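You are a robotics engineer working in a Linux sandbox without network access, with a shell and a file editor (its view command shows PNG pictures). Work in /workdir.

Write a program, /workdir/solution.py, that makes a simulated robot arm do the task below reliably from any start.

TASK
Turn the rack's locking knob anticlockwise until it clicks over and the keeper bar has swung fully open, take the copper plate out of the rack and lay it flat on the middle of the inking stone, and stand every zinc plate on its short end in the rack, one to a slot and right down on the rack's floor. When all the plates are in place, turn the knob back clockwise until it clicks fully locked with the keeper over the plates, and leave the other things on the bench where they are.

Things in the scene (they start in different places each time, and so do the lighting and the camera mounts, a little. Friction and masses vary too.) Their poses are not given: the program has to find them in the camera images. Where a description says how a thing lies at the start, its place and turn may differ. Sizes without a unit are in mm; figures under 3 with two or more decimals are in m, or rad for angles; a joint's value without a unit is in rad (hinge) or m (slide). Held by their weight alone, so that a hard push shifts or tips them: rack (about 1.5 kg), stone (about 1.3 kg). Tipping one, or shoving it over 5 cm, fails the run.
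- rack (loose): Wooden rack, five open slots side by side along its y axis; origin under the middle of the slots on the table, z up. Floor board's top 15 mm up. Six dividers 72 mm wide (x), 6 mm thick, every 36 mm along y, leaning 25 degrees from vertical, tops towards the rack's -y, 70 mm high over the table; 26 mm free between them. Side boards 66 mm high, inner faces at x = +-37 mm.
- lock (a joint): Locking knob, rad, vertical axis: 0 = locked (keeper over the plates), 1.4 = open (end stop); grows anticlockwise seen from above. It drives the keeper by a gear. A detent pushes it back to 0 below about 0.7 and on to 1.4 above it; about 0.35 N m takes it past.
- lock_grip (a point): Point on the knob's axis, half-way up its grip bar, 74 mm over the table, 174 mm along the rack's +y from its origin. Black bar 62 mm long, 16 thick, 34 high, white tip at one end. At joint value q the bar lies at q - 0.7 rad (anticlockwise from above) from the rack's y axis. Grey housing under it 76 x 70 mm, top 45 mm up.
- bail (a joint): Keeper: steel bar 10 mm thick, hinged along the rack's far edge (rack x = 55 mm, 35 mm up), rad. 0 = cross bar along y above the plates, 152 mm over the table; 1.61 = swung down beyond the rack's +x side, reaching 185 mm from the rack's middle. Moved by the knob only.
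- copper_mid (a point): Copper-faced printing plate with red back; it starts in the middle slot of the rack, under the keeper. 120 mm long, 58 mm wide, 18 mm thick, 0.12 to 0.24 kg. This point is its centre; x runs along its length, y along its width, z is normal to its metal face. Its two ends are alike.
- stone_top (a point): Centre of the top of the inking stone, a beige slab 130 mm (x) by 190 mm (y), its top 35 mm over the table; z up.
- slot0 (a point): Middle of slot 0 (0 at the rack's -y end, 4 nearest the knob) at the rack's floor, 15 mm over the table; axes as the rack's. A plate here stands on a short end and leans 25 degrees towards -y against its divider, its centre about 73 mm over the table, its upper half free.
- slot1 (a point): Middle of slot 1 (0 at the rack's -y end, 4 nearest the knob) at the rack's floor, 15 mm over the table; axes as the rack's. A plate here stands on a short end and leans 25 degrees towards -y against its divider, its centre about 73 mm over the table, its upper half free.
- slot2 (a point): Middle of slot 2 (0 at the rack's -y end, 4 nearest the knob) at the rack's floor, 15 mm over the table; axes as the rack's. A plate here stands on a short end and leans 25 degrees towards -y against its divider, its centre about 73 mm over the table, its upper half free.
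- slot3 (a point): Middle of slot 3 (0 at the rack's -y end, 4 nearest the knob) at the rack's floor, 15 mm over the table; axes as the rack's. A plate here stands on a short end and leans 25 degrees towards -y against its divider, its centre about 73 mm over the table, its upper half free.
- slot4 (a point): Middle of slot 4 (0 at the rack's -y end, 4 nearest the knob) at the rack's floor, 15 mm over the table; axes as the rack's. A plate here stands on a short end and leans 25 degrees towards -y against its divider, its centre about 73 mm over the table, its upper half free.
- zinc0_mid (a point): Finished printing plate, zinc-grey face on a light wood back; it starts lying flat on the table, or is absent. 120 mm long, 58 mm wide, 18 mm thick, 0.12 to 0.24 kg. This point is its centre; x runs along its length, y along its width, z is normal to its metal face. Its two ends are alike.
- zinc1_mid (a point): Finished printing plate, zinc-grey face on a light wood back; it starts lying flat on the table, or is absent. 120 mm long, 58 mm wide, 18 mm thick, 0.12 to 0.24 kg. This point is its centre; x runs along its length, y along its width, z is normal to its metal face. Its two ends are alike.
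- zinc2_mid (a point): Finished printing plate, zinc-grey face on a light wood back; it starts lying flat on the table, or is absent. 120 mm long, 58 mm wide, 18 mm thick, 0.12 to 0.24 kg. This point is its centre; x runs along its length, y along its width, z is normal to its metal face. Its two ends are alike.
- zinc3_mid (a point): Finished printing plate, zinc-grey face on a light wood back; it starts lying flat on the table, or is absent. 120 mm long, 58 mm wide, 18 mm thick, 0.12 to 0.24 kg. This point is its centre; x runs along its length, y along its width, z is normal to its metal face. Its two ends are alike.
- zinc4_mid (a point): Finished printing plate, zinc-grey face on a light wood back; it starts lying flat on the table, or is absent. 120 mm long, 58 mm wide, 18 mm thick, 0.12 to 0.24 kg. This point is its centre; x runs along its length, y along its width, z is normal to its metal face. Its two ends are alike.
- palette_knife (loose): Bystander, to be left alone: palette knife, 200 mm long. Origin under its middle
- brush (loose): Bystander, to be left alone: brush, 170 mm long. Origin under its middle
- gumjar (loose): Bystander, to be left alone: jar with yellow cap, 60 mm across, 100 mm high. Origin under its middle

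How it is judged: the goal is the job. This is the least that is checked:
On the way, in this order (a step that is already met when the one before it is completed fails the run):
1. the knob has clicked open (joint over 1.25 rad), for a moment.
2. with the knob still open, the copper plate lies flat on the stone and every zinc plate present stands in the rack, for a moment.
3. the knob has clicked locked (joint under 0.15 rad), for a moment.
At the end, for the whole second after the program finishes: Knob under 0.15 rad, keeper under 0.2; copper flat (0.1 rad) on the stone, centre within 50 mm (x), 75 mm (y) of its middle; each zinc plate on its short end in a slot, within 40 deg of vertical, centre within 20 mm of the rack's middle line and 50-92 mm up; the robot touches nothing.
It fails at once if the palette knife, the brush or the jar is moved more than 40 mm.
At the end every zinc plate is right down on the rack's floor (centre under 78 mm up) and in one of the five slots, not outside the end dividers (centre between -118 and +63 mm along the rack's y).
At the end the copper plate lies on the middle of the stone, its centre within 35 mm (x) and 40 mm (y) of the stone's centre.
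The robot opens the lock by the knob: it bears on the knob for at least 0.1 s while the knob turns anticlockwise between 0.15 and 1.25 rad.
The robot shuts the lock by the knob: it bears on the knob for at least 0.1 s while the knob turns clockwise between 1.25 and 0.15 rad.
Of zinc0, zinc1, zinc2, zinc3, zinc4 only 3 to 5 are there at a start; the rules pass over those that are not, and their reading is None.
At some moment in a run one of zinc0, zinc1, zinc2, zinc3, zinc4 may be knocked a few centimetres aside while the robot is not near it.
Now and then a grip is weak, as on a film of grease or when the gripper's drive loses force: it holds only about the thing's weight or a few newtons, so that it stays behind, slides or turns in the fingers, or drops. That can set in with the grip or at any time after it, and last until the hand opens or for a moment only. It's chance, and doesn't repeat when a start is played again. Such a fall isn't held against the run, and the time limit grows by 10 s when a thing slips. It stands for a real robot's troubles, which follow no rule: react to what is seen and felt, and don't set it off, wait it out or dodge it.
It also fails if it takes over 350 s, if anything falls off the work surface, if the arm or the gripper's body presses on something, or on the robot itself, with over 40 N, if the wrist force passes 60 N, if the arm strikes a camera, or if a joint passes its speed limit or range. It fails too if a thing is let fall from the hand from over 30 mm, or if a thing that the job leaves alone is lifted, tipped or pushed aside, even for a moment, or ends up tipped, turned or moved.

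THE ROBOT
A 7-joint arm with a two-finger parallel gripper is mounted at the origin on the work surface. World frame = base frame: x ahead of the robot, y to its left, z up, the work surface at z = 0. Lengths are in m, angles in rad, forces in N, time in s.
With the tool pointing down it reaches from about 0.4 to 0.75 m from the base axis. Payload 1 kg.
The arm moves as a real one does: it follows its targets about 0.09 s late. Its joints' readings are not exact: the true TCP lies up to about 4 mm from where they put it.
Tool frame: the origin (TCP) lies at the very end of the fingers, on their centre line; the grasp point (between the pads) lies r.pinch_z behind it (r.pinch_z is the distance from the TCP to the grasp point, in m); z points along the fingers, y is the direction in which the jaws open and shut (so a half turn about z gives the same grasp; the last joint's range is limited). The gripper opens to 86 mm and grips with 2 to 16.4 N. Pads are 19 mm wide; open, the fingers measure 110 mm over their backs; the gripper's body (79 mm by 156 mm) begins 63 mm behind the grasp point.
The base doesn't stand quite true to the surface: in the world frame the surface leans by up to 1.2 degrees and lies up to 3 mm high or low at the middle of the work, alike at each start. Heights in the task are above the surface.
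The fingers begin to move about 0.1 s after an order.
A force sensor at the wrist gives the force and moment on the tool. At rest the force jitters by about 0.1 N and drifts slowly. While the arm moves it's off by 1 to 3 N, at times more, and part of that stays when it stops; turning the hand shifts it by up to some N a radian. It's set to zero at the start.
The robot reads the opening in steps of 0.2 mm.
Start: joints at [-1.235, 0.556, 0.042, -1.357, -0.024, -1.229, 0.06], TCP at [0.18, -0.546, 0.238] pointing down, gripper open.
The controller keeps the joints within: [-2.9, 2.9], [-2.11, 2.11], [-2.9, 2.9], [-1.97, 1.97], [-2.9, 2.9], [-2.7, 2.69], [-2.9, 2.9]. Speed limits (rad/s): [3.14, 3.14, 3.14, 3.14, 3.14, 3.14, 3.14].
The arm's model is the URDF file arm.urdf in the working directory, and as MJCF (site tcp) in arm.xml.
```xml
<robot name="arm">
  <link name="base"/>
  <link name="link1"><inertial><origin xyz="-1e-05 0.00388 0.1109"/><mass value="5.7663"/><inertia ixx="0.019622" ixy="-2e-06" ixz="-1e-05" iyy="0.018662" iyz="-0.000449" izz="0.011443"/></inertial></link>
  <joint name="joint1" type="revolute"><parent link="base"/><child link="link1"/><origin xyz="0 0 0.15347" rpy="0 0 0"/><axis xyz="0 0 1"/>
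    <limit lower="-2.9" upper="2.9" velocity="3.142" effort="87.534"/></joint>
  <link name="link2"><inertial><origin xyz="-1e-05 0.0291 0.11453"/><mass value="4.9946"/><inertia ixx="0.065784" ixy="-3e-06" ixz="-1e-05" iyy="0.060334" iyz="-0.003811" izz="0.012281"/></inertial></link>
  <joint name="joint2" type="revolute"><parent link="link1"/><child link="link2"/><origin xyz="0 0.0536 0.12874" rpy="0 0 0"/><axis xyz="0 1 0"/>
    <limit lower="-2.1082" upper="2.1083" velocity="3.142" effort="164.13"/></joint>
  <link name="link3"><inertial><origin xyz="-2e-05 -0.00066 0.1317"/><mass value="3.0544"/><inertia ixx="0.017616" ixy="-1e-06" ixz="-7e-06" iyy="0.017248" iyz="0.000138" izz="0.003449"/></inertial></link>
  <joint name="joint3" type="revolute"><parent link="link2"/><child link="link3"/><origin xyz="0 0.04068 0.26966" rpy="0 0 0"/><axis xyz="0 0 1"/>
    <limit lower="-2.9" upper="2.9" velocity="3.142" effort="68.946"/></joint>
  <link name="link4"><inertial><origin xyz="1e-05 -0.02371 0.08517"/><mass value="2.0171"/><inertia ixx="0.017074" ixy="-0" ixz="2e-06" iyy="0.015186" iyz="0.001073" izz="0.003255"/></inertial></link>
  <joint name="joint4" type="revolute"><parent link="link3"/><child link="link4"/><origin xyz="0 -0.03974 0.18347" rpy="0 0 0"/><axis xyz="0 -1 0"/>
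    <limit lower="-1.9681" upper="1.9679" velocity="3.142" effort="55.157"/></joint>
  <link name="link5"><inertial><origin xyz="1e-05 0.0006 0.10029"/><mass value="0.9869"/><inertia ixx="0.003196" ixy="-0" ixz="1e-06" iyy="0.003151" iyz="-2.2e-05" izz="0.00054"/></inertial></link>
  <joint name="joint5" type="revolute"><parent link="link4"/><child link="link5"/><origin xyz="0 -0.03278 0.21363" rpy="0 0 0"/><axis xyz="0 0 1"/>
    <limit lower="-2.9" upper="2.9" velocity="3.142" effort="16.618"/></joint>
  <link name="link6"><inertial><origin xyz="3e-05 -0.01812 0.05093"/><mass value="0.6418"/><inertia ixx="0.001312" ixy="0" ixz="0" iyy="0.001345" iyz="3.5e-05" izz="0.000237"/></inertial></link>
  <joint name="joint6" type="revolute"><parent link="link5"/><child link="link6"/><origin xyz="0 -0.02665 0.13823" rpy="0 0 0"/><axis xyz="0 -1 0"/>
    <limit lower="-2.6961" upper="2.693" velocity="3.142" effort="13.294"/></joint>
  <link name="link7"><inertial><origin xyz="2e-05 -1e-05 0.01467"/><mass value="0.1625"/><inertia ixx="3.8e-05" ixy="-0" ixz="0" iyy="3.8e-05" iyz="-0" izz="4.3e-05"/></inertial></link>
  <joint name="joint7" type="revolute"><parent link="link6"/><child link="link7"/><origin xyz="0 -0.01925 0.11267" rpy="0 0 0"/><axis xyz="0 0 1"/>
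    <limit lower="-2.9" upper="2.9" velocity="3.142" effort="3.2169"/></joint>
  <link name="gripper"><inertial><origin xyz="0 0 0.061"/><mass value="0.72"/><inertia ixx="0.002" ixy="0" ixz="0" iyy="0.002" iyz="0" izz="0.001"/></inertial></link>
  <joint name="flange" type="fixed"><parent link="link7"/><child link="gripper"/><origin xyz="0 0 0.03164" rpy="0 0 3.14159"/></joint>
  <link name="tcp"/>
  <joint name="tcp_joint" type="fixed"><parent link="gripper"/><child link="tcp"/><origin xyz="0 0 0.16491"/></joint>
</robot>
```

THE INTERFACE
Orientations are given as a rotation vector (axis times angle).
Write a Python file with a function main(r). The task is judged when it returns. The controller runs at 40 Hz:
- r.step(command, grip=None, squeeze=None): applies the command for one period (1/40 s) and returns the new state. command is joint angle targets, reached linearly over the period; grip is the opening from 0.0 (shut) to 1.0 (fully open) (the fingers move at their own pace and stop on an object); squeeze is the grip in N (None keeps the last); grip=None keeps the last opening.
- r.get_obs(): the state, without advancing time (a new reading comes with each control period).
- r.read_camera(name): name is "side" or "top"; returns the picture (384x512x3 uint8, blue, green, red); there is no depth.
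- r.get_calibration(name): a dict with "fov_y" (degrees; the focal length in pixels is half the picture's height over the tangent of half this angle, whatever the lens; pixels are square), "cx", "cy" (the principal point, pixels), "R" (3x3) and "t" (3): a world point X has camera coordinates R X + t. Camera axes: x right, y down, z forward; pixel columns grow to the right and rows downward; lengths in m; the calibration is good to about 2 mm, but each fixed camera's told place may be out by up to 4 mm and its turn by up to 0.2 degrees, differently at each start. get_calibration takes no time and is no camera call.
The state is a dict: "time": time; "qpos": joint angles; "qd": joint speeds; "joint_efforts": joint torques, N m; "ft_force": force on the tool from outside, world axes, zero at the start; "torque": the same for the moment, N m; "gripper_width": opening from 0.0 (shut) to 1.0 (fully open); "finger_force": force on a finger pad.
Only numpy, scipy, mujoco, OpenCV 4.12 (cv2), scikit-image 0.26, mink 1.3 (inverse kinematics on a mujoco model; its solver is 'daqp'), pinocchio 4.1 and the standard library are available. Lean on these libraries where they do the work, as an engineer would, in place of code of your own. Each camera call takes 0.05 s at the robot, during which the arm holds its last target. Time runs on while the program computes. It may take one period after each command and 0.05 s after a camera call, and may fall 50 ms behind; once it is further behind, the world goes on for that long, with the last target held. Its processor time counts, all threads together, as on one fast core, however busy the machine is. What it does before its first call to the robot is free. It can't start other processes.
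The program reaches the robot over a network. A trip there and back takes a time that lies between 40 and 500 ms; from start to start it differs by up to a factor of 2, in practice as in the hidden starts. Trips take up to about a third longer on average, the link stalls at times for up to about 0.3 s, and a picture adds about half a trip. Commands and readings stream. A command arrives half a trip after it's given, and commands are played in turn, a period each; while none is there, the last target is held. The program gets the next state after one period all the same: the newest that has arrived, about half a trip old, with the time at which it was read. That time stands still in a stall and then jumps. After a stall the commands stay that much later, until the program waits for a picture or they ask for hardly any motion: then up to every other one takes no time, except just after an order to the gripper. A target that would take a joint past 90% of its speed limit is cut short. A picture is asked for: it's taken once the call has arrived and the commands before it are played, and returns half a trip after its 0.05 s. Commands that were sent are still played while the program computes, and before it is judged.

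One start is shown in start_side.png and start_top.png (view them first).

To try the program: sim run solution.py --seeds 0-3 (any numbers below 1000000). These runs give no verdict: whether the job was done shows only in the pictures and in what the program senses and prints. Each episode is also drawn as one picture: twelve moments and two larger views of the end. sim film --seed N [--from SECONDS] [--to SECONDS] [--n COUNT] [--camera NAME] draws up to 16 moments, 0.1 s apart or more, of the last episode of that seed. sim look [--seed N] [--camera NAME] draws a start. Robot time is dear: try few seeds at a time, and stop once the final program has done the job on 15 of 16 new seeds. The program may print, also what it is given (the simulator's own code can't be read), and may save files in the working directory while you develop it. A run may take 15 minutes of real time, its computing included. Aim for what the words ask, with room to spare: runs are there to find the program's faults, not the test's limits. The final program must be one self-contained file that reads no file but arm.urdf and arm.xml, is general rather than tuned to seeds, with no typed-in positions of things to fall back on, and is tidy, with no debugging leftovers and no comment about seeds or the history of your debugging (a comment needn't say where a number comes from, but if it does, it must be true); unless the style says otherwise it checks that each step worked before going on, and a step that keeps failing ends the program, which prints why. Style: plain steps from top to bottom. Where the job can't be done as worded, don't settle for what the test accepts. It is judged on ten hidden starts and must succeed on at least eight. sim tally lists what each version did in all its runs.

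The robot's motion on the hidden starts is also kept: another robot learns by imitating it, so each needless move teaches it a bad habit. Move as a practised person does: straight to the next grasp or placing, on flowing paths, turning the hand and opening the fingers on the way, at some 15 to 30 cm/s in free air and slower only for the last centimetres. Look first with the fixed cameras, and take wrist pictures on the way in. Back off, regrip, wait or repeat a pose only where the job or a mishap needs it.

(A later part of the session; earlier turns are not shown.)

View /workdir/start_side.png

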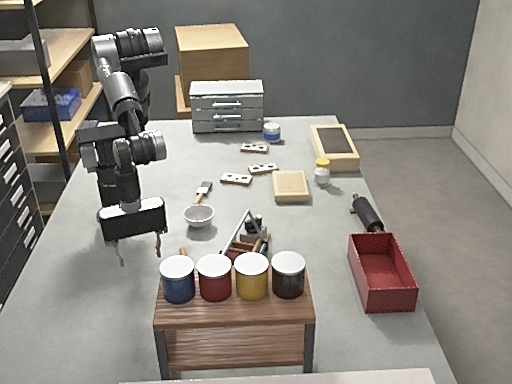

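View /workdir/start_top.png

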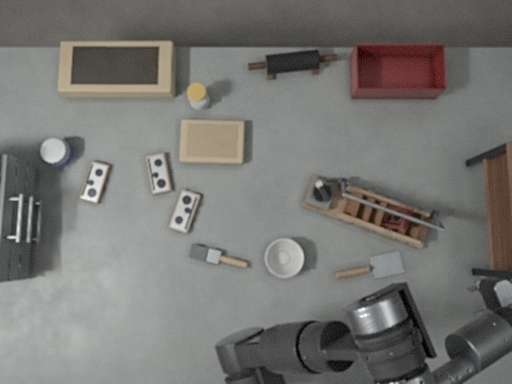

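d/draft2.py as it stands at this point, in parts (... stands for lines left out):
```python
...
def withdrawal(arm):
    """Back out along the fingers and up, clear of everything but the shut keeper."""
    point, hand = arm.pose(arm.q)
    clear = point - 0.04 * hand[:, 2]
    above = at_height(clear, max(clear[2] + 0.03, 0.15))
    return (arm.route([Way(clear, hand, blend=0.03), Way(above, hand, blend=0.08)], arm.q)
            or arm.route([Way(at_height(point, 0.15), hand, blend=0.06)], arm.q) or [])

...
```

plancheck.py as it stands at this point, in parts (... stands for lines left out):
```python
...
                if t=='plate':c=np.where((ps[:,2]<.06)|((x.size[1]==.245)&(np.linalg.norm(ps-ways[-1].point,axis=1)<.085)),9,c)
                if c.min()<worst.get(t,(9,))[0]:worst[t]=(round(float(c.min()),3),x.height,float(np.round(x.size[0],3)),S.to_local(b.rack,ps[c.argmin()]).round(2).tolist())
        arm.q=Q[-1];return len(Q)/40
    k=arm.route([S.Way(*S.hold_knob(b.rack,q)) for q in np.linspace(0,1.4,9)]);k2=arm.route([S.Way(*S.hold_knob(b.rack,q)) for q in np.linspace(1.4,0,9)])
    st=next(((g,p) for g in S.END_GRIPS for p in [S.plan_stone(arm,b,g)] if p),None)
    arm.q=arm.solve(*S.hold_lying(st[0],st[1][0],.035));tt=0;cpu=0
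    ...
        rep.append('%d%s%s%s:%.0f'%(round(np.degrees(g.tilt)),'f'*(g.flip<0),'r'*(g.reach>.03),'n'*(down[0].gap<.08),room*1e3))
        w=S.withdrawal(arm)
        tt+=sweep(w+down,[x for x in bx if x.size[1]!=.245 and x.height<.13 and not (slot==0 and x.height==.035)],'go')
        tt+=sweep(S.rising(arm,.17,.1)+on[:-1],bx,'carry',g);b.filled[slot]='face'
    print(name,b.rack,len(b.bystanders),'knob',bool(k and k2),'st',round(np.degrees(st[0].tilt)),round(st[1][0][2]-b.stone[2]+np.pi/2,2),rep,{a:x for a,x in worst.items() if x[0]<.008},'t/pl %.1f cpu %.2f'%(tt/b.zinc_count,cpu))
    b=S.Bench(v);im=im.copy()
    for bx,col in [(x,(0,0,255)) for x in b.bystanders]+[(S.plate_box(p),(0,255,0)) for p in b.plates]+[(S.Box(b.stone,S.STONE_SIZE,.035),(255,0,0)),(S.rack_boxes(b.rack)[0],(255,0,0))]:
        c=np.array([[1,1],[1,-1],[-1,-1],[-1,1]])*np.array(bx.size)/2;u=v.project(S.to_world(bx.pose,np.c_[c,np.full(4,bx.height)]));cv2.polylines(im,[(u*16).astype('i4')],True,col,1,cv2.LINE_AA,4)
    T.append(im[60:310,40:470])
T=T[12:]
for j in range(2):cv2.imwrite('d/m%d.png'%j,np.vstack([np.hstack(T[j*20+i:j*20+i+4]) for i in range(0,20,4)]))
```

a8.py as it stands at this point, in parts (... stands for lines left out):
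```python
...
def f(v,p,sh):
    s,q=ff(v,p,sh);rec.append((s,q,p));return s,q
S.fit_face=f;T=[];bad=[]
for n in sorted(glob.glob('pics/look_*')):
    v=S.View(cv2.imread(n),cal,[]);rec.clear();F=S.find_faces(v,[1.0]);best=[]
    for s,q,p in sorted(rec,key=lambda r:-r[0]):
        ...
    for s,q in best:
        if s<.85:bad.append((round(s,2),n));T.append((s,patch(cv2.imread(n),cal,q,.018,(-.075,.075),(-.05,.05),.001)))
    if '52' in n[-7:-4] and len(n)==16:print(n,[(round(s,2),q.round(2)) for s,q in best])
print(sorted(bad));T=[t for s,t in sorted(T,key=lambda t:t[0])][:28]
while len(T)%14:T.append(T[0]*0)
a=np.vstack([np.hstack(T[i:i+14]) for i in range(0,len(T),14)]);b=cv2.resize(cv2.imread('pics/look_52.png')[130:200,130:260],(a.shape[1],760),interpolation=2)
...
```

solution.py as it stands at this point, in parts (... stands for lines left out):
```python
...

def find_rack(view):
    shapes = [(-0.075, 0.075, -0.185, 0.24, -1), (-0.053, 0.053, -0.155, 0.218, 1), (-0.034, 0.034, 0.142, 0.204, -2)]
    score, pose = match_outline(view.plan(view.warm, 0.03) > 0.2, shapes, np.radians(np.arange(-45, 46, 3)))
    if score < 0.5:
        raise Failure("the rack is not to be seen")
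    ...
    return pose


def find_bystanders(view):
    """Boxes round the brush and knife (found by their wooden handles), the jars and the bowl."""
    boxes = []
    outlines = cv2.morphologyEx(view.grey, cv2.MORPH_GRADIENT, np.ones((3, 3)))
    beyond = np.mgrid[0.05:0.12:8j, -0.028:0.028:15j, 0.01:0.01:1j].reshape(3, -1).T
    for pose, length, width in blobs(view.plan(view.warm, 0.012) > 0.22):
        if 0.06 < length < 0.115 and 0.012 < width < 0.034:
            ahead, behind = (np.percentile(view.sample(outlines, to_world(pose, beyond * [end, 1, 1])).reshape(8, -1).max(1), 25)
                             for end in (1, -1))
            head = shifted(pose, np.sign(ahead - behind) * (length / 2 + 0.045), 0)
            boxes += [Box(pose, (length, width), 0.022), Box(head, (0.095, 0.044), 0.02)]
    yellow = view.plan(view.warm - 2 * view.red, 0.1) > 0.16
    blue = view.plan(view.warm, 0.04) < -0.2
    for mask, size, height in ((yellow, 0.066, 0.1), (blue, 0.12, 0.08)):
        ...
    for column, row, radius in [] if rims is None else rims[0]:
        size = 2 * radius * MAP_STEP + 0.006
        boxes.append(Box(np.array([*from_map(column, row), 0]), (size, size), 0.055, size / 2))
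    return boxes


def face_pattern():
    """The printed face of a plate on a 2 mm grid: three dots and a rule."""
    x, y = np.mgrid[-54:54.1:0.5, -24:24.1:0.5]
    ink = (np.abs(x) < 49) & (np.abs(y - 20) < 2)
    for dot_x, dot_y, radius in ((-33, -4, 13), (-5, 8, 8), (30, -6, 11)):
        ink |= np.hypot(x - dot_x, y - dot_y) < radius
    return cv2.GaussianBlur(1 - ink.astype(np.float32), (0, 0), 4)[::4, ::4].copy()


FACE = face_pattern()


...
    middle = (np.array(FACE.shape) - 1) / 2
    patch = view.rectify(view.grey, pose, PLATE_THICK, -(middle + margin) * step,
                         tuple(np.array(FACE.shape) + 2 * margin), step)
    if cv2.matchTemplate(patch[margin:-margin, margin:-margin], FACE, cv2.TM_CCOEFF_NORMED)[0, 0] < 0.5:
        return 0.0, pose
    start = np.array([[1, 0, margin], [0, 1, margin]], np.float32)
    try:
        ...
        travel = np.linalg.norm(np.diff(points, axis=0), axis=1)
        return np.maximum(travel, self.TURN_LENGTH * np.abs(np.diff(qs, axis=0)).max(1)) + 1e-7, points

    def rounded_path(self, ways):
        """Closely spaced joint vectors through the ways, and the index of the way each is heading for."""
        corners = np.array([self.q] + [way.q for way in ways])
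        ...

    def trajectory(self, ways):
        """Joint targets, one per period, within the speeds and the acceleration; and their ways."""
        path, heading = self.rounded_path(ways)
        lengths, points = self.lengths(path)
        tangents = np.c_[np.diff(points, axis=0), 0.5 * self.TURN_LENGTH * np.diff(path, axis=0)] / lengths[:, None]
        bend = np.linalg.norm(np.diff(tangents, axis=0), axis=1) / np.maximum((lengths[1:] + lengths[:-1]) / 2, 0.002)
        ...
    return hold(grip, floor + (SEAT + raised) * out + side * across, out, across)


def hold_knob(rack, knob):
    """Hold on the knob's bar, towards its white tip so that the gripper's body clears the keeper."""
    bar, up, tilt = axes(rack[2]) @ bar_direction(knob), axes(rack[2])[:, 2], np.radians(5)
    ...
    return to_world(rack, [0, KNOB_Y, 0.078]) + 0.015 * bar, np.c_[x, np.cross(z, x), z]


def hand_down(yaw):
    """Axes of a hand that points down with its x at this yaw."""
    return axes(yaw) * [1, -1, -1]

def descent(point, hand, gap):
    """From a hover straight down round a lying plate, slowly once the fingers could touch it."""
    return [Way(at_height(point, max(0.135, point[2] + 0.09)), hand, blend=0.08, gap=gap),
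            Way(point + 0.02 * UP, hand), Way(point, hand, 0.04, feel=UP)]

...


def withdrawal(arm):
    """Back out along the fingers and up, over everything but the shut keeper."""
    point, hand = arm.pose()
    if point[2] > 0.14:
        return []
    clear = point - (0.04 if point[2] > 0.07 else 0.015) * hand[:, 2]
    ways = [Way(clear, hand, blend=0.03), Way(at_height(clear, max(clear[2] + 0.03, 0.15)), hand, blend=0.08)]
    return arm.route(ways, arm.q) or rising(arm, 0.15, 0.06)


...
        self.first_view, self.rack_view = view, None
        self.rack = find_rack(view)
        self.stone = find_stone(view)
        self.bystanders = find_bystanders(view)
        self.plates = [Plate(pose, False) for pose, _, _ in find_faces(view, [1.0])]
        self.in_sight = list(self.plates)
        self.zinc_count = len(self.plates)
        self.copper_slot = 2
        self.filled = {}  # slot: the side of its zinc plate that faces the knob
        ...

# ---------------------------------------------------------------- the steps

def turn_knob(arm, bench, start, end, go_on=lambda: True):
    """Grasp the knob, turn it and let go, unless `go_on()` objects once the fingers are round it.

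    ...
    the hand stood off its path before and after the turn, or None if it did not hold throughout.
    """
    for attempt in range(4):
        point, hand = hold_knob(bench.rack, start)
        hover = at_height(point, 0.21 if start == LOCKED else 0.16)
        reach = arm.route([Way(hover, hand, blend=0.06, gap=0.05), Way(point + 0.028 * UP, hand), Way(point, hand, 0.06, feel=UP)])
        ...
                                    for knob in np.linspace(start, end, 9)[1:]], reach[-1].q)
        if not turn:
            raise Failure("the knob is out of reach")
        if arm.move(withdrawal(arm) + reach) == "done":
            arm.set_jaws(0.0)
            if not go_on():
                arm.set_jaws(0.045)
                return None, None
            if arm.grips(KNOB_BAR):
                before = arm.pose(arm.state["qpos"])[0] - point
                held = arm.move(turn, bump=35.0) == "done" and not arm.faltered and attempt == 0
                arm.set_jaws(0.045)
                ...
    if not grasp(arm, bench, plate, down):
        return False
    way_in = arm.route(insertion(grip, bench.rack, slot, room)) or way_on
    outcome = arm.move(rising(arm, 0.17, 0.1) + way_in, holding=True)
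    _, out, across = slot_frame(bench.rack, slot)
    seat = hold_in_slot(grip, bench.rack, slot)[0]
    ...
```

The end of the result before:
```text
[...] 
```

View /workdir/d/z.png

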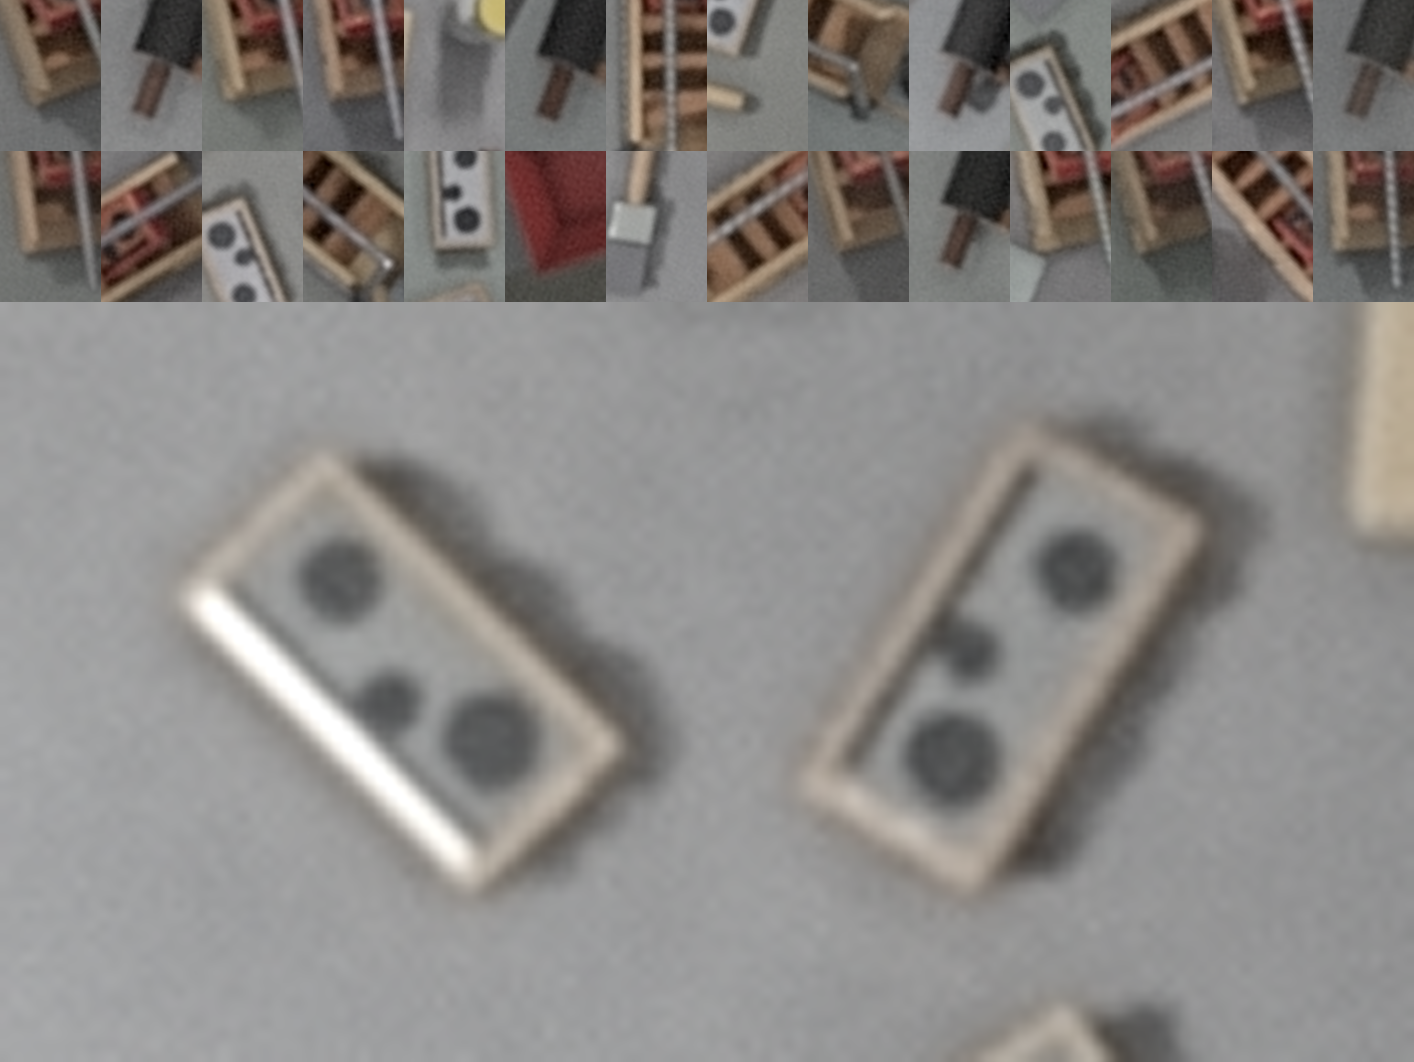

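```bash
cd /workdir; cat > ed.py <<'E'
s=open('solution.py').read()
def rep(a,b,n=1):
    global s
    assert s.count(a)==n,(s.count(a),a);s=s.replace(a,b)
def between(a,b,new):
    global s
    i=s.index(a);j=s.index(b,i) if b else len(s);s=s[:i]+new+s[j:]
def save():open('solution.py','w').write(s)
E
python - <<'E'
exec(open('ed.py').read())
between('def face_pattern','FACE = face','''def face_pattern():
    """The three dots printed on a plate's face, on a 2 mm grid."""
    x, y = np.mgrid[-52:52.1:0.5, -18:18.1:0.5]
    ink = np.zeros(x.shape, bool)
    for dot_x, dot_y, radius in ((-33, -4, 13), (-5, 8, 8), (30, -6, 11)):
        ink |= np.hypot(x - dot_x, y - dot_y) < radius
    return cv2.GaussianBlur(1 - ink.astype(np.float32), (0, 0), 4)[::4, ::4].copy()


''')
rep('''    if cv2.matchTemplate(patch[margin:-margin, margin:-margin], FACE, cv2.TM_CCOEFF_NORMED)[0, 0] < 0.5:
''','''    inner = patch[margin:-margin, margin:-margin]
    np.minimum(patch, np.percentile(inner, 60), out=patch)  # takes out glints on the bevels
    if cv2.matchTemplate(inner, FACE, cv2.TM_CCOEFF_NORMED)[0, 0] < 0.6:
''')
rep('''    score, pose = match_outline(view.plan(view.warm, 0.03) > 0.2, shapes,''','''    wood = (view.plan(view.warm, 0.03) > 0.15) & (view.plan(view.warm - 1.4 * view.red, 0.03) > -0.05)
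    score, pose = match_outline(wood, shapes,''')
rep('def find_bystanders(view):','def find_bystanders(view, others):')
rep('''    beyond = np.mgrid[0.05:0.12:8j, -0.028:0.028:15j, 0.01:0.01:1j].reshape(3, -1).T
    for pose, length, width in blobs(view.plan(view.warm, 0.012) > 0.22):
        if 0.06 < length < 0.115 and 0.012 < width < 0.034:
            ahead, behind = (np.percentile(view.sample(outlines, to_world(pose, beyond * [end, 1, 1])).reshape(8, -1).max(1), 25)
                             for end in (1, -1))
            head = shifted(pose, np.sign(ahead - behind) * (length / 2 + 0.045), 0)
''','''    beyond = np.mgrid[0.055:0.12:8j, -0.028:0.028:15j, 0.01:0.01:1j].reshape(3, -1).T
    for pose, length, width in blobs((view.plan(view.warm, 0.012) > 0.13) & ~map_mask(others, 0.008)):
        if 0.06 < length < 0.115 and 0.012 < width < 0.034:
            ends = [to_world(pose, beyond * [end, 1, 1]) for end in (1, -1)]
            strength = [view.sample(outlines, end) * (clearance(end, others + boxes) > 0.006) for end in ends]
            ahead, behind = (np.percentile(rows.reshape(8, -1).max(1), 25) for rows in strength)
            head = shifted(pose, (1 if ahead > behind else -1) * (length / 2 + 0.045), 0)
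''')
# round things first
i=s.index('    outlines = cv2.morph');j=s.index('    yellow = view.plan');k=s.index('    return boxes\n',j)
s=s[:i]+s[j:k]+s[i:j]+s[k:]
rep('"""Boxes round the brush and knife (found by their wooden handles), the jars and the bowl."""','"""Boxes round the jars, the bowl, and the brush and knife, which are found by their wooden handles."""')
rep('''        self.bystanders = find_bystanders(view)
        self.plates = [Plate(pose, False) for pose, _, _ in find_faces(view, [1.0])]
''','''        self.plates = [Plate(pose, False) for pose, _, _ in find_faces(view, [1.0])]
        self.bystanders = find_bystanders(view, [plate_box(plate) for plate in self.plates])
''')
rep('''    def rounded_path(self, ways):''','''    def arched(self, ways):
        """The ways with a raised one added wherever turning the joints evenly would let the hand sag."""
        arched, before = [], Way(*self.pose(), q=self.q)
        for way in ways:
            shares = np.array([0.25, 0.5, 0.75])
            heights = np.array([self.pose(before.q + share * (way.q - before.q))[0][2] for share in shares])
            sag = np.max((np.interp(shares, [0, 1], [before.point[2], way.point[2]]) - heights) / (4 * shares * (1 - shares)))
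            if sag > 0.008:
                middle = (before.q + way.q) / 2
                point, hand = self.pose(middle)
                blend = max(0.03, self.lengths([before.q, middle])[0][0] - max(before.blend, way.blend))
                arched += self.route([way._replace(point=point + 1.4 * sag * UP, hand=hand, blend=blend)], middle)
            arched.append(way)
            before = way
        return arched

    def rounded_path(self, ways):''')
rep('''        path, heading = self.rounded_path(ways)
''','''        ways = self.arched(ways)
        path, heading = self.rounded_path(ways)
''')
rep('''max(0.135, point[2] + 0.09)''','''max(0.15, point[2] + 0.09)''')
rep('rising(arm, 0.17, 0.1) + way_in','rising(arm, 0.185, 0.1) + way_in')
rep('''    clear = point - (0.04 if point[2] > 0.07 else 0.015) * hand[:, 2]
    ways = [Way(clear, hand, blend=0.03), Way(at_height(clear, max(clear[2] + 0.03, 0.15)), hand, blend=0.08)]
    return arm.route(ways, arm.q) or rising(arm, 0.15, 0.06)''','''    clear = point - 0.04 * hand[:, 2]
    ways = [Way(clear, hand, blend=0.03), Way(at_height(clear, max(clear[2] + 0.03, 0.16)), hand, blend=0.08)]
    return (point[2] > 0.07 and arm.route(ways, arm.q)) or rising(arm, 0.16, 0.07)''')
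rep('"""Back out along the fingers and up, over everything but the shut keeper."""','"""Up over everything but the shut keeper, from the rack first backing out along the fingers."""')
between('def hold_knob','def hand_down','''def hold_knob(rack, knob, tilt):
    """Hold on the knob's bar, towards its white tip so that the gripper's body clears the keeper."""
    bar, up = axes(rack[2]) @ bar_direction(knob), axes(rack[2])[:, 2]
    z, x = -np.cos(tilt) * up - np.sin(tilt) * bar, np.sin(tilt) * up - np.cos(tilt) * bar
    return to_world(rack, [0, KNOB_Y, 0.078]) + 0.015 * bar, np.c_[x, np.cross(z, x), z]


''')
rep('''def turn_knob(''','''def plan_turn(arm, rack, start, end):
    """Ways to the knob and round with it. Near the base the hand leans outwards to spare the elbow."""
    plans = []
    for tilts in np.radians([(5, 5), (8, -4), (12, -12), (18, -18)]):
        holds = [hold_knob(rack, knob, np.interp(knob, [LOCKED, OPEN], tilts)) for knob in np.linspace(start, end, 9)]
        point, hand = holds[0]
        ways = arm.route([Way(at_height(point, 0.21 if start == LOCKED else 0.16), hand, blend=0.06, gap=0.05),
                          Way(point + 0.028 * UP, hand), Way(point, hand, 0.06, feel=UP),
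                          *(Way(*turned, 0.22, 0.02) for turned in holds[1:])])
        if ways:
            plans.append((max(abs(way.q[2]) for way in ways), ways))
            if plans[-1][0] < 0.35:
                break
    if not plans:
        raise Failure("the knob is out of reach")
    ways = min(plans, key=lambda plan: plan[0])[1]
    return ways[:3], ways[3:]


def turn_knob(''')
between('        point, hand = hold_knob(bench.rack, start)','        if arm.move(withdrawal(arm) + reach) == "done"','        reach, turn = plan_turn(arm, bench.rack, start, end)\n')
rep('arm.pose(arm.state["qpos"])[0] - point','arm.pose(arm.state["qpos"])[0] - reach[-1].point')
save()
s=open('plancheck.py').read()
i=s.index('    k=arm.route');j=s.index('    st=next')
s=s[:i]+'''    try:
        k=sum(S.plan_turn(arm,b.rack,0.,1.4),[]);k2=S.plan_turn(arm,b.rack,1.4,0.);k=round(max(abs(w.q[2]) for w in k),1),round(np.degrees(np.arccos(-k[0].hand[2,2])))
    except S.Failure:k='FAIL'
'''+s[j:]
s=s.replace("bool(k and k2)","k").replace("rising(arm,.17,","rising(arm,.185,").replace("sorted(glob.glob('pics/look_*'))","sorted(glob.glob('pics/look_*'),key=lambda f:int(f[10:-4]))").replace('range(2):cv2','range(6):cv2')
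s=s.replace("    print(name,b.rack","    if 'NONE' in rep or k=='FAIL' or k[0]>.8 or len(b.bystanders)<7 or min(x[0] for x in worst.values())<.006:print(name,b.rack")
open('plancheck.py','w').write(s)
s=open('a8.py').read().replace("if s<.85:","if .66<s<.93:").replace("print(sorted(bad))","print([float(b[0]) for b in sorted(bad)])")
open('a8.py','w').write(s)
E
python a8.py; python plancheck.py | sed 's/np.float64//g'
```

```text
pics/look_52.png [(0.98, array([0.56, 0.29, 0.82])), (0.97, array([0.4 , 0.09, 0.62])), (0.94, array([0.26, 0.36, 1.51])), (0.94, array([0.37, 0.36, 1.52])), (0.93, array([ 0.57,  0.12, -0.52])), (0.68, array([ 0.41, -0.22,  2.31])), (0.66, array([0.24, 0.33, 1.53])), (0.66, array([0.35, 0.33, 1.52])), (0.65, array([0.48, 0.1 , 0.56])), (0.63, array([ 0.39, -0.39, -2.31])), (0.62, array([ 0.42, -0.17,  0.56]))]
[0.66, 0.66, 0.66, 0.66, 0.66, 0.66, 0.66, 0.66, 0.66, 0.66, 0.66, 0.66, 0.66, 0.66, 0.66, 0.66, 0.66, 0.66, 0.66, 0.66, 0.66, 0.67, 0.67, 0.67, 0.67, 0.67, 0.67, 0.67, 0.67, 0.67, 0.67, 0.67, 0.67, 0.67, 0.67, 0.67, 0.67, 0.67, 0.67, 0.67, 0.67, 0.67, 0.67, 0.67, 0.67, 0.67, 0.67, 0.67, 0.67, 0.67, 0.67, 0.67, 0.67, 0.67, 0.67, 0.67, 0.67, 0.67, 0.67, 0.67, 0.68, 0.68, 0.68, 0.68, 0.68, 0.68, 0.68, 0.68, 0.68, 0.68, 0.68, 0.68, 0.68, 0.68, 0.68, 0.68, 0.68, 0.68, 0.68, 0.68, 0.68, 0.68, 0.68, 0.68, 0.68, 0.68, 0.68, 0.68, 0.68, 0.68, 0.68, 0.68, 0.68, 0.68, 0.69, 0.69, 0.69, 0.69, 0.69, 0.69, 0.69, 0.69, 0.69, 0.69, 0.69, 0.69, 0.69, 0.69, 0.69, 0.69, 0.69, 0.69, 0.69, 0.69, 0.69, 0.69, 0.69, 0.69, 0.69, 0.69, 0.69, 0.69, 0.69, 0.7, 0.7, 0.7, 0.7, 0.7, 0.7, 0.7, 0.7, 0.7, 0.7, 0.7, 0.7, 0.7, 0.7, 0.7, 0.7, 0.7, 0.7, 0.7, 0.7, 0.7, 0.7, 0.7, 0.7, 0.7, 0.7, 0.7, 0.7, 0.7, 0.71, 0.71, 0.71, 0.71, 0.71, 0.71, 0.71, 0.71, 0.71, 0.71, 0.71, 0.71, 0.71, 0.71, 0.71, 0.71, 0.71, 0.71, 0.71, 0.71, 0.71, 0.71, 0.71, 0.72, 0.72, 0.72, 0.72, 0.72, 0.72, 0.72, 0.72, 0.72, 0.72, 0.72, 0.72, 0.72, 0.72, 0.72, 0.72, 0.72, 0.72, 0.73, 0.73, 0.73, 0.73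, 0.73, 0.73, 0.73, 0.73, 0.73, 0.73, 0.73, 0.73, 0.73, 0.73, 0.73, 0.74, 0.74, 0.74, 0.74, 0.74, 0.74, 0.74, 0.74, 0.74, 0.75, 0.75, 0.75, 0.75, 0.75, 0.75, 0.75, 0.75, 0.75, 0.75, 0.75, 0.76, 0.76, 0.76, 0.76, 0.77, 0.77, 0.77, 0.77, 0.77, 0.78, 0.78, 0.78, 0.79, 0.79, 0.79, 0.8, 0.8, 0.82, 0.82, 0.82, 0.86, 0.9, 0.92, 0.92, 0.92, 0.93, 0.93, 0.93, 0.93, 0.93, 0.93]
1 [ 0.437 -0.321  0.01 ] 5 knob ((0.1), 8) st 40 0.0 ['40:18', '40:32', '40:11'] {} t/pl 7.7 cpu 0.04
2 [ 0.52  -0.319 -0.311] 3 knob ((0.0), 5) st 40 0.0 ['40:28', '40:34', '32:150'] {} t/pl 8.4 cpu 0.04
3 [ 0.427 -0.33  -0.113] 7 knob ((0.2), 5) st 40 0.0 ['40:47', '40:37', '24:21', '24fr:-40'] {'carry': (-0.004, 0.07, 0.096, [-0.02, 0.04, 0.02]), 'plate': (-0.041, 0.07, 0.096, [-0.04, 0.06, 0.06])} t/pl 8.1 cpu 0.06
8 7 zinc plates are to be seen instead of three to five
9 [ 0.407 -0.31  -0.038] 7 knob ((0.3), 8) st 40 0.0 ['32:14', '40:59', '40:89', '40:11', '16f:-41'] {'carry': (0.002, 0.07, 0.096, [-0.02, 0.03, 0.02]), 'plate': (0.006, 0.018, 0.12, [0.0, -0.04, 0.11])} t/pl 8.0 cpu 0.07
look_21.png 6 zinc plates are to be seen instead of three to five
look_22.png [ 0.548 -0.364  0.048] 5 knob ((0.0), 6) st 40 0.0 ['40:13', '40:59', '16:22', '40:87', '16:14'] {} t/pl 8.8 cpu 0.06
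look_23.png [ 0.449 -0.39   0.065] 9 knob ((0.2), 6) st 40 0.0 ['40:29', '40:45', '40:45', '40:25', '32r:-40'] {'carry': (-0.002, 0.07, 0.096, [-0.03, 0.04, 0.02]), 'plate': (0.006, 0.018, 0.12, [0.0, -0.04, 0.11])} t/pl 8.4 cpu 0.07
look_24.png [ 0.482 -0.309 -0.136] 7 knob ((0.0), 5) st 40 0.0 ['40:22', '40:24', '40:66', '16:35', '32:1'] {'go': (0.001, 0.091, 0.064, [-0.04, 0.28, 0.04]), 'carry': (0.001, 0.091, 0.064, [-0.04, 0.28, 0.02])} t/pl 8.3 cpu 0.14
look_29.png 7 zinc plates are to be seen instead of three to five
look_38.png [ 0.385 -0.4   -0.078] 9 knob ((0.2), 8) st 40 0.0 ['40:60', '40:32', '40:23', '32:11', '24r:-42'] {'carry': (-0.004, 0.07, 0.096, [-0.03, 0.03, 0.02]), 'plate': (0.006, 0.018, 0.12, [0.0, -0.04, 0.11])} t/pl 8.4 cpu 0.06
look_45.png [ 0.529 -0.212  0.079] 7 knob ((0.0), 6) st 32 0.35 ['32:39', '24:35', '40:89', '40:11'] {'go': (0.004, 0.09, 0.012, [0.19, 0.1, 0.05])} t/pl 7.5 cpu 0.07
look_51.png [ 0.422 -0.406 -0.109] 7 knob ((0.1), 5) st 40 0.0 ['40:14', '40:33', '40:60', '40:89', '32:7'] {'go': (0.007, 0.1, 0.066, [0.12, 0.62, 0.04]), 'carry': (0.005, 0.1, 0.066, [0.13, 0.62, 0.04])} t/pl 8.9 cpu 0.06
look_53.png [ 0.519 -0.217 -0.004] 7 knob ((0.0), 5) st 40 -0.35 ['40:64', '40:16', '40:41', '16:5'] {'go': (0.002, 0.09, 0.012, [0.17, 0.13, 0.06]), 'carry': (0.003, 0.091, 0.064, [-0.08, 0.27, 0.04])} t/pl 7.1 cpu 0.06
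look_54.png [ 0.397 -0.284  0.082] 7 knob ((0.7), 12) st 40 0.0 ['40:62', '24:16', '40:17', '40:66', '48r:-45'] {'go': (0.003, 0.09, 0.012, [0.19, 0.19, 0.05]), 'carry': (-0.023, 0.07, 0.096, [0.02, 0.0, 0.02]), 'plate': (0.006, 0.018, 0.12, [0.0, 0.0, 0.11])} t/pl 7.8 cpu 0.07
look_55.png [ 0.42  -0.358 -0.076] 9 knob ((0.3), 5) st 40 0.0 ['40:17', '40:32', '40:75', '24r:-40'] {'carry': (-0.004, 0.07, 0.096, [-0.03, 0.04, 0.02]), 'plate': (-0.038, 0.07, 0.096, [-0.03, 0.05, 0.05])} t/pl 8.4 cpu 0.05
look_60.png [ 0.393 -0.389 -0.034] 5 knob ((0.2), 8) st 40 0.0 ['40:17', '40:45', '40:33', '40:39', '24r:-41'] {'carry': (-0.004, 0.07, 0.096, [-0.03, 0.03, 0.02]), 'plate': (0.006, 0.018, 0.12, [0.0, 0.0, 0.11])} t/pl 8.1 cpu 0.06
look_62.png [ 0.462 -0.256 -0.021] 7 knob ((0.2), 5) st 40 0.0 ['40:34', '40:10', '24:16', '16:95'] {'go': (0.004, 0.09, 0.012, [0.2, 0.19, 0.06])} t/pl 7.4 cpu 0.05
look_63.png [ 0.401 -0.401 -0.087] 6 knob ((0.3), 5) st 40 0.0 ['40:45', '40:17', '40:32', '32:93'] {} t/pl 9.2 cpu 0.05
look_66.png 6 zinc plates are to be seen instead of three to five
look_72.png [ 0.451 -0.29  -0.011] 6 knob ((0.3), 5) st 40 0.0 ['40:20', '40:17', '40:45'] {} t/pl 8.2 cpu 0.04
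look_74.png [ 0.382 -0.149 -0.076] 7 knob ((0.6), 18) st 40 0.35 ['40:56', '40:14', '40:18', '40:114'] {'plate': (-0.009, 0.08, 0.12, [0.12, 0.6, 0.09])} t/pl 7.6 cpu 0.05
look_77.png [ 0.448 -0.289 -0.082] 6 knob ((0.2), 5) st 40 0.0 ['40:48', '32:11', '16:11', '40:76'] {} t/pl 7.9 cpu 0.13
look_80.png [ 0.393 -0.179 -0.205] 5 knob ((0.3), 8) st 40 0.35 ['32:42', '40:92', '40:12', '16:17'] {} t/pl 7.8 cpu 0.06
look_82.png 6 zinc plates are to be seen instead of three to five
look_88.png [ 0.473 -0.246 -0.045] 6 knob ((0.1), 5) st 40 0.0 ['40:45', '40:42', '40:46', '40:136'] {} t/pl 7.7 cpu 0.06
look_90.png [ 0.505 -0.184 -0.201] 7 knob ((0.0), 5) st 40 0.0 ['40:32', '40:49', '32:20', '40:98'] {'go': (0.002, 0.075, 0.13, [0.17, 0.18, 0.05])} t/pl 8.1 cpu 0.05
look_92.png 6 zinc plates are to be seen instead of three to five
look_93.png 6 zinc plates are to be seen instead of three to five
look_95.png [ 0.499 -0.333 -0.333] 7 knob ((0.0), 5) st 40 0.0 ['32:39', '40:13', '40:34', '40r:3'] {'go': (0.003, 0.035, 0.13, [-0.12, 0.53, 0.04])} t/pl 8.0 cpu 0.06
look_98.png [ 0.405 -0.358 -0.077] 7 knob ((0.2), 8) st 40 0.0 ['40:23', '40:21', '32:11', '32:20', '24r:-40'] {'carry': (-0.004, 0.07, 0.096, [-0.03, 0.04, 0.02]), 'plate': (0.006, 0.018, 0.12, [0.0, 0.0, 0.11])} t/pl 7.6 cpu 0.07
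look_99.png 7 zinc plates are to be seen instead of three to five
look_103.png [ 0.531 -0.289 -0.02 ] 5 knob ((0.0), 5) st 40 0.0 ['40:28', '40:26', '40:29', '40:101'] {} t/pl 7.6 cpu 0.05
look_105.png [ 0.406 -0.315 -0.058] 7 knob ((0.3), 8) st 40 0.0 ['40:54', '40:22', '40:31', '40:30', '16f:-41'] {'carry': (0.002, 0.07, 0.096, [-0.02, 0.03, 0.02]), 'plate': (0.006, 0.018, 0.12, [0.0, 0.0, 0.11])} t/pl 8.4 cpu 0.08
look_107.png [ 0.41  -0.257 -0.179] 7 knob ((0.2), 8) st 40 0.0 ['40:59', '24:26', '32:37', '32:80', '16n:-17'] {'go': (-0.02, 0.045, 0.1, [0.05, 0.11, 0.02]), 'carry': (-0.007, 0.091, 0.064, [0.05, 0.11, 0.02]), 'plate': (-0.028, 0.07, 0.096, [0.05, 0.11, 0.06])} t/pl 8.9 cpu 0.08
look_108.png 6 zinc plates are to be seen instead of three to five
look_110.png [ 0.561 -0.283 -0.147] 6 knob ((0.0), 5) st 40 0.0 ['40:29', '32:15', '40:43', '40:177'] {} t/pl 7.4 cpu 0.07
look_111.png [ 0.521 -0.332 -0.009] 5 knob ((0.0), 5) st 40 0.0 ['40:32', '40:43', '40:27'] {} t/pl 8.6 cpu 0.05
look_112.png 6 zinc plates are to be seen instead of three to five
look_118.png [ 0.482 -0.24  -0.269] 6 knob ((0.0), 5) st 40 0.0 ['40:17', '40:90', '24:12', '24n:-15'] {'go': (-0.018, 0.045, 0.1, [0.05, 0.11, 0.02]), 'carry': (-0.007, 0.091, 0.064, [0.05, 0.11, 0.02]), 'plate': (-0.028, 0.07, 0.096, [0.06, 0.11, 0.06])} t/pl 7.7 cpu 0.06
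look_119.png [ 0.391 -0.216 -0.231] 5 knob ((0.3), 8) st 40 0.0 ['40:28', '40:71', '40:75'] {} t/pl 7.9 cpu 0.05
look_121.png [ 0.501 -0.241 -0.047] 7 knob ((0.0), 5) st 40 0.0 ['40:16', '40:33', '32:45', '56n:-14'] {'go': (-0.018, 0.045, 0.1, [0.05, 0.11, 0.02]), 'carry': (-0.004, 0.075, 0.13, [0.05, 0.11, 0.02]), 'plate': (-0.027, 0.07, 0.096, [0.05, 0.11, 0.06])} t/pl 8.3 cpu 0.08
look_122.png 6 zinc plates are to be seen instead of three to five
look_128.png [ 0.434 -0.204 -0.163] 7 knob ((0.3), 5) st 40 0.0 ['40:63', '40:34', '40:17', '40:87', '40:18'] {'go': (0.004, 0.09, 0.012, [0.24, 0.15, 0.05])} t/pl 7.7 cpu 0.13
look_129.png [ 0.461 -0.2   -0.061] 7 knob ((0.2), 5) st 40 -0.35 ['40:51', '40:17', '40:34', '40:36'] {'go': (0.002, 0.075, 0.13, [0.17, 0.15, 0.05])} t/pl 7.4 cpu 0.06
look_130.png 6 zinc plates are to be seen instead of three to five
look_131.png [ 0.43  -0.302 -0.008] 7 knob ((0.2), 8) st 40 0.0 ['40:32', '40:22', '32:14', '40:60', '16f:-40'] {'carry': (0.002, 0.132, 0.07, [-0.01, 0.04, 0.06]), 'plate': (0.006, 0.018, 0.12, [0.0, 0.0, 0.11])} t/pl 7.5 cpu 0.19
look_132.png [ 0.396 -0.133 -0.234] 4 knob ((0.2), 8) st 40 0.35 ['40:23', '40:33', '40:62', '40:34', '40:74'] {} t/pl 8.3 cpu 0.07
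look_136.png [ 0.459 -0.337 -0.055] 5 knob ((0.1), 5) st 40 0.0 ['40:32', '40:34', '40:29'] {} t/pl 8.6 cpu 0.05
look_137.png 6 zinc plates are to be seen instead of three to five
Traceback (most recent call last):
  File "/workdir/plancheck.py", line 45, in <module>
    for j in range(6):cv2.imwrite('d/m%d.png'%j,np.vstack([np.hstack(T[j*20+i:j*20+i+4]) for i in range(0,20,4)]))
                                                           ~~~~~~~~~^^^^^^^^^^^^^^^^^^^^
ValueError: need at least one array to concatenate
```

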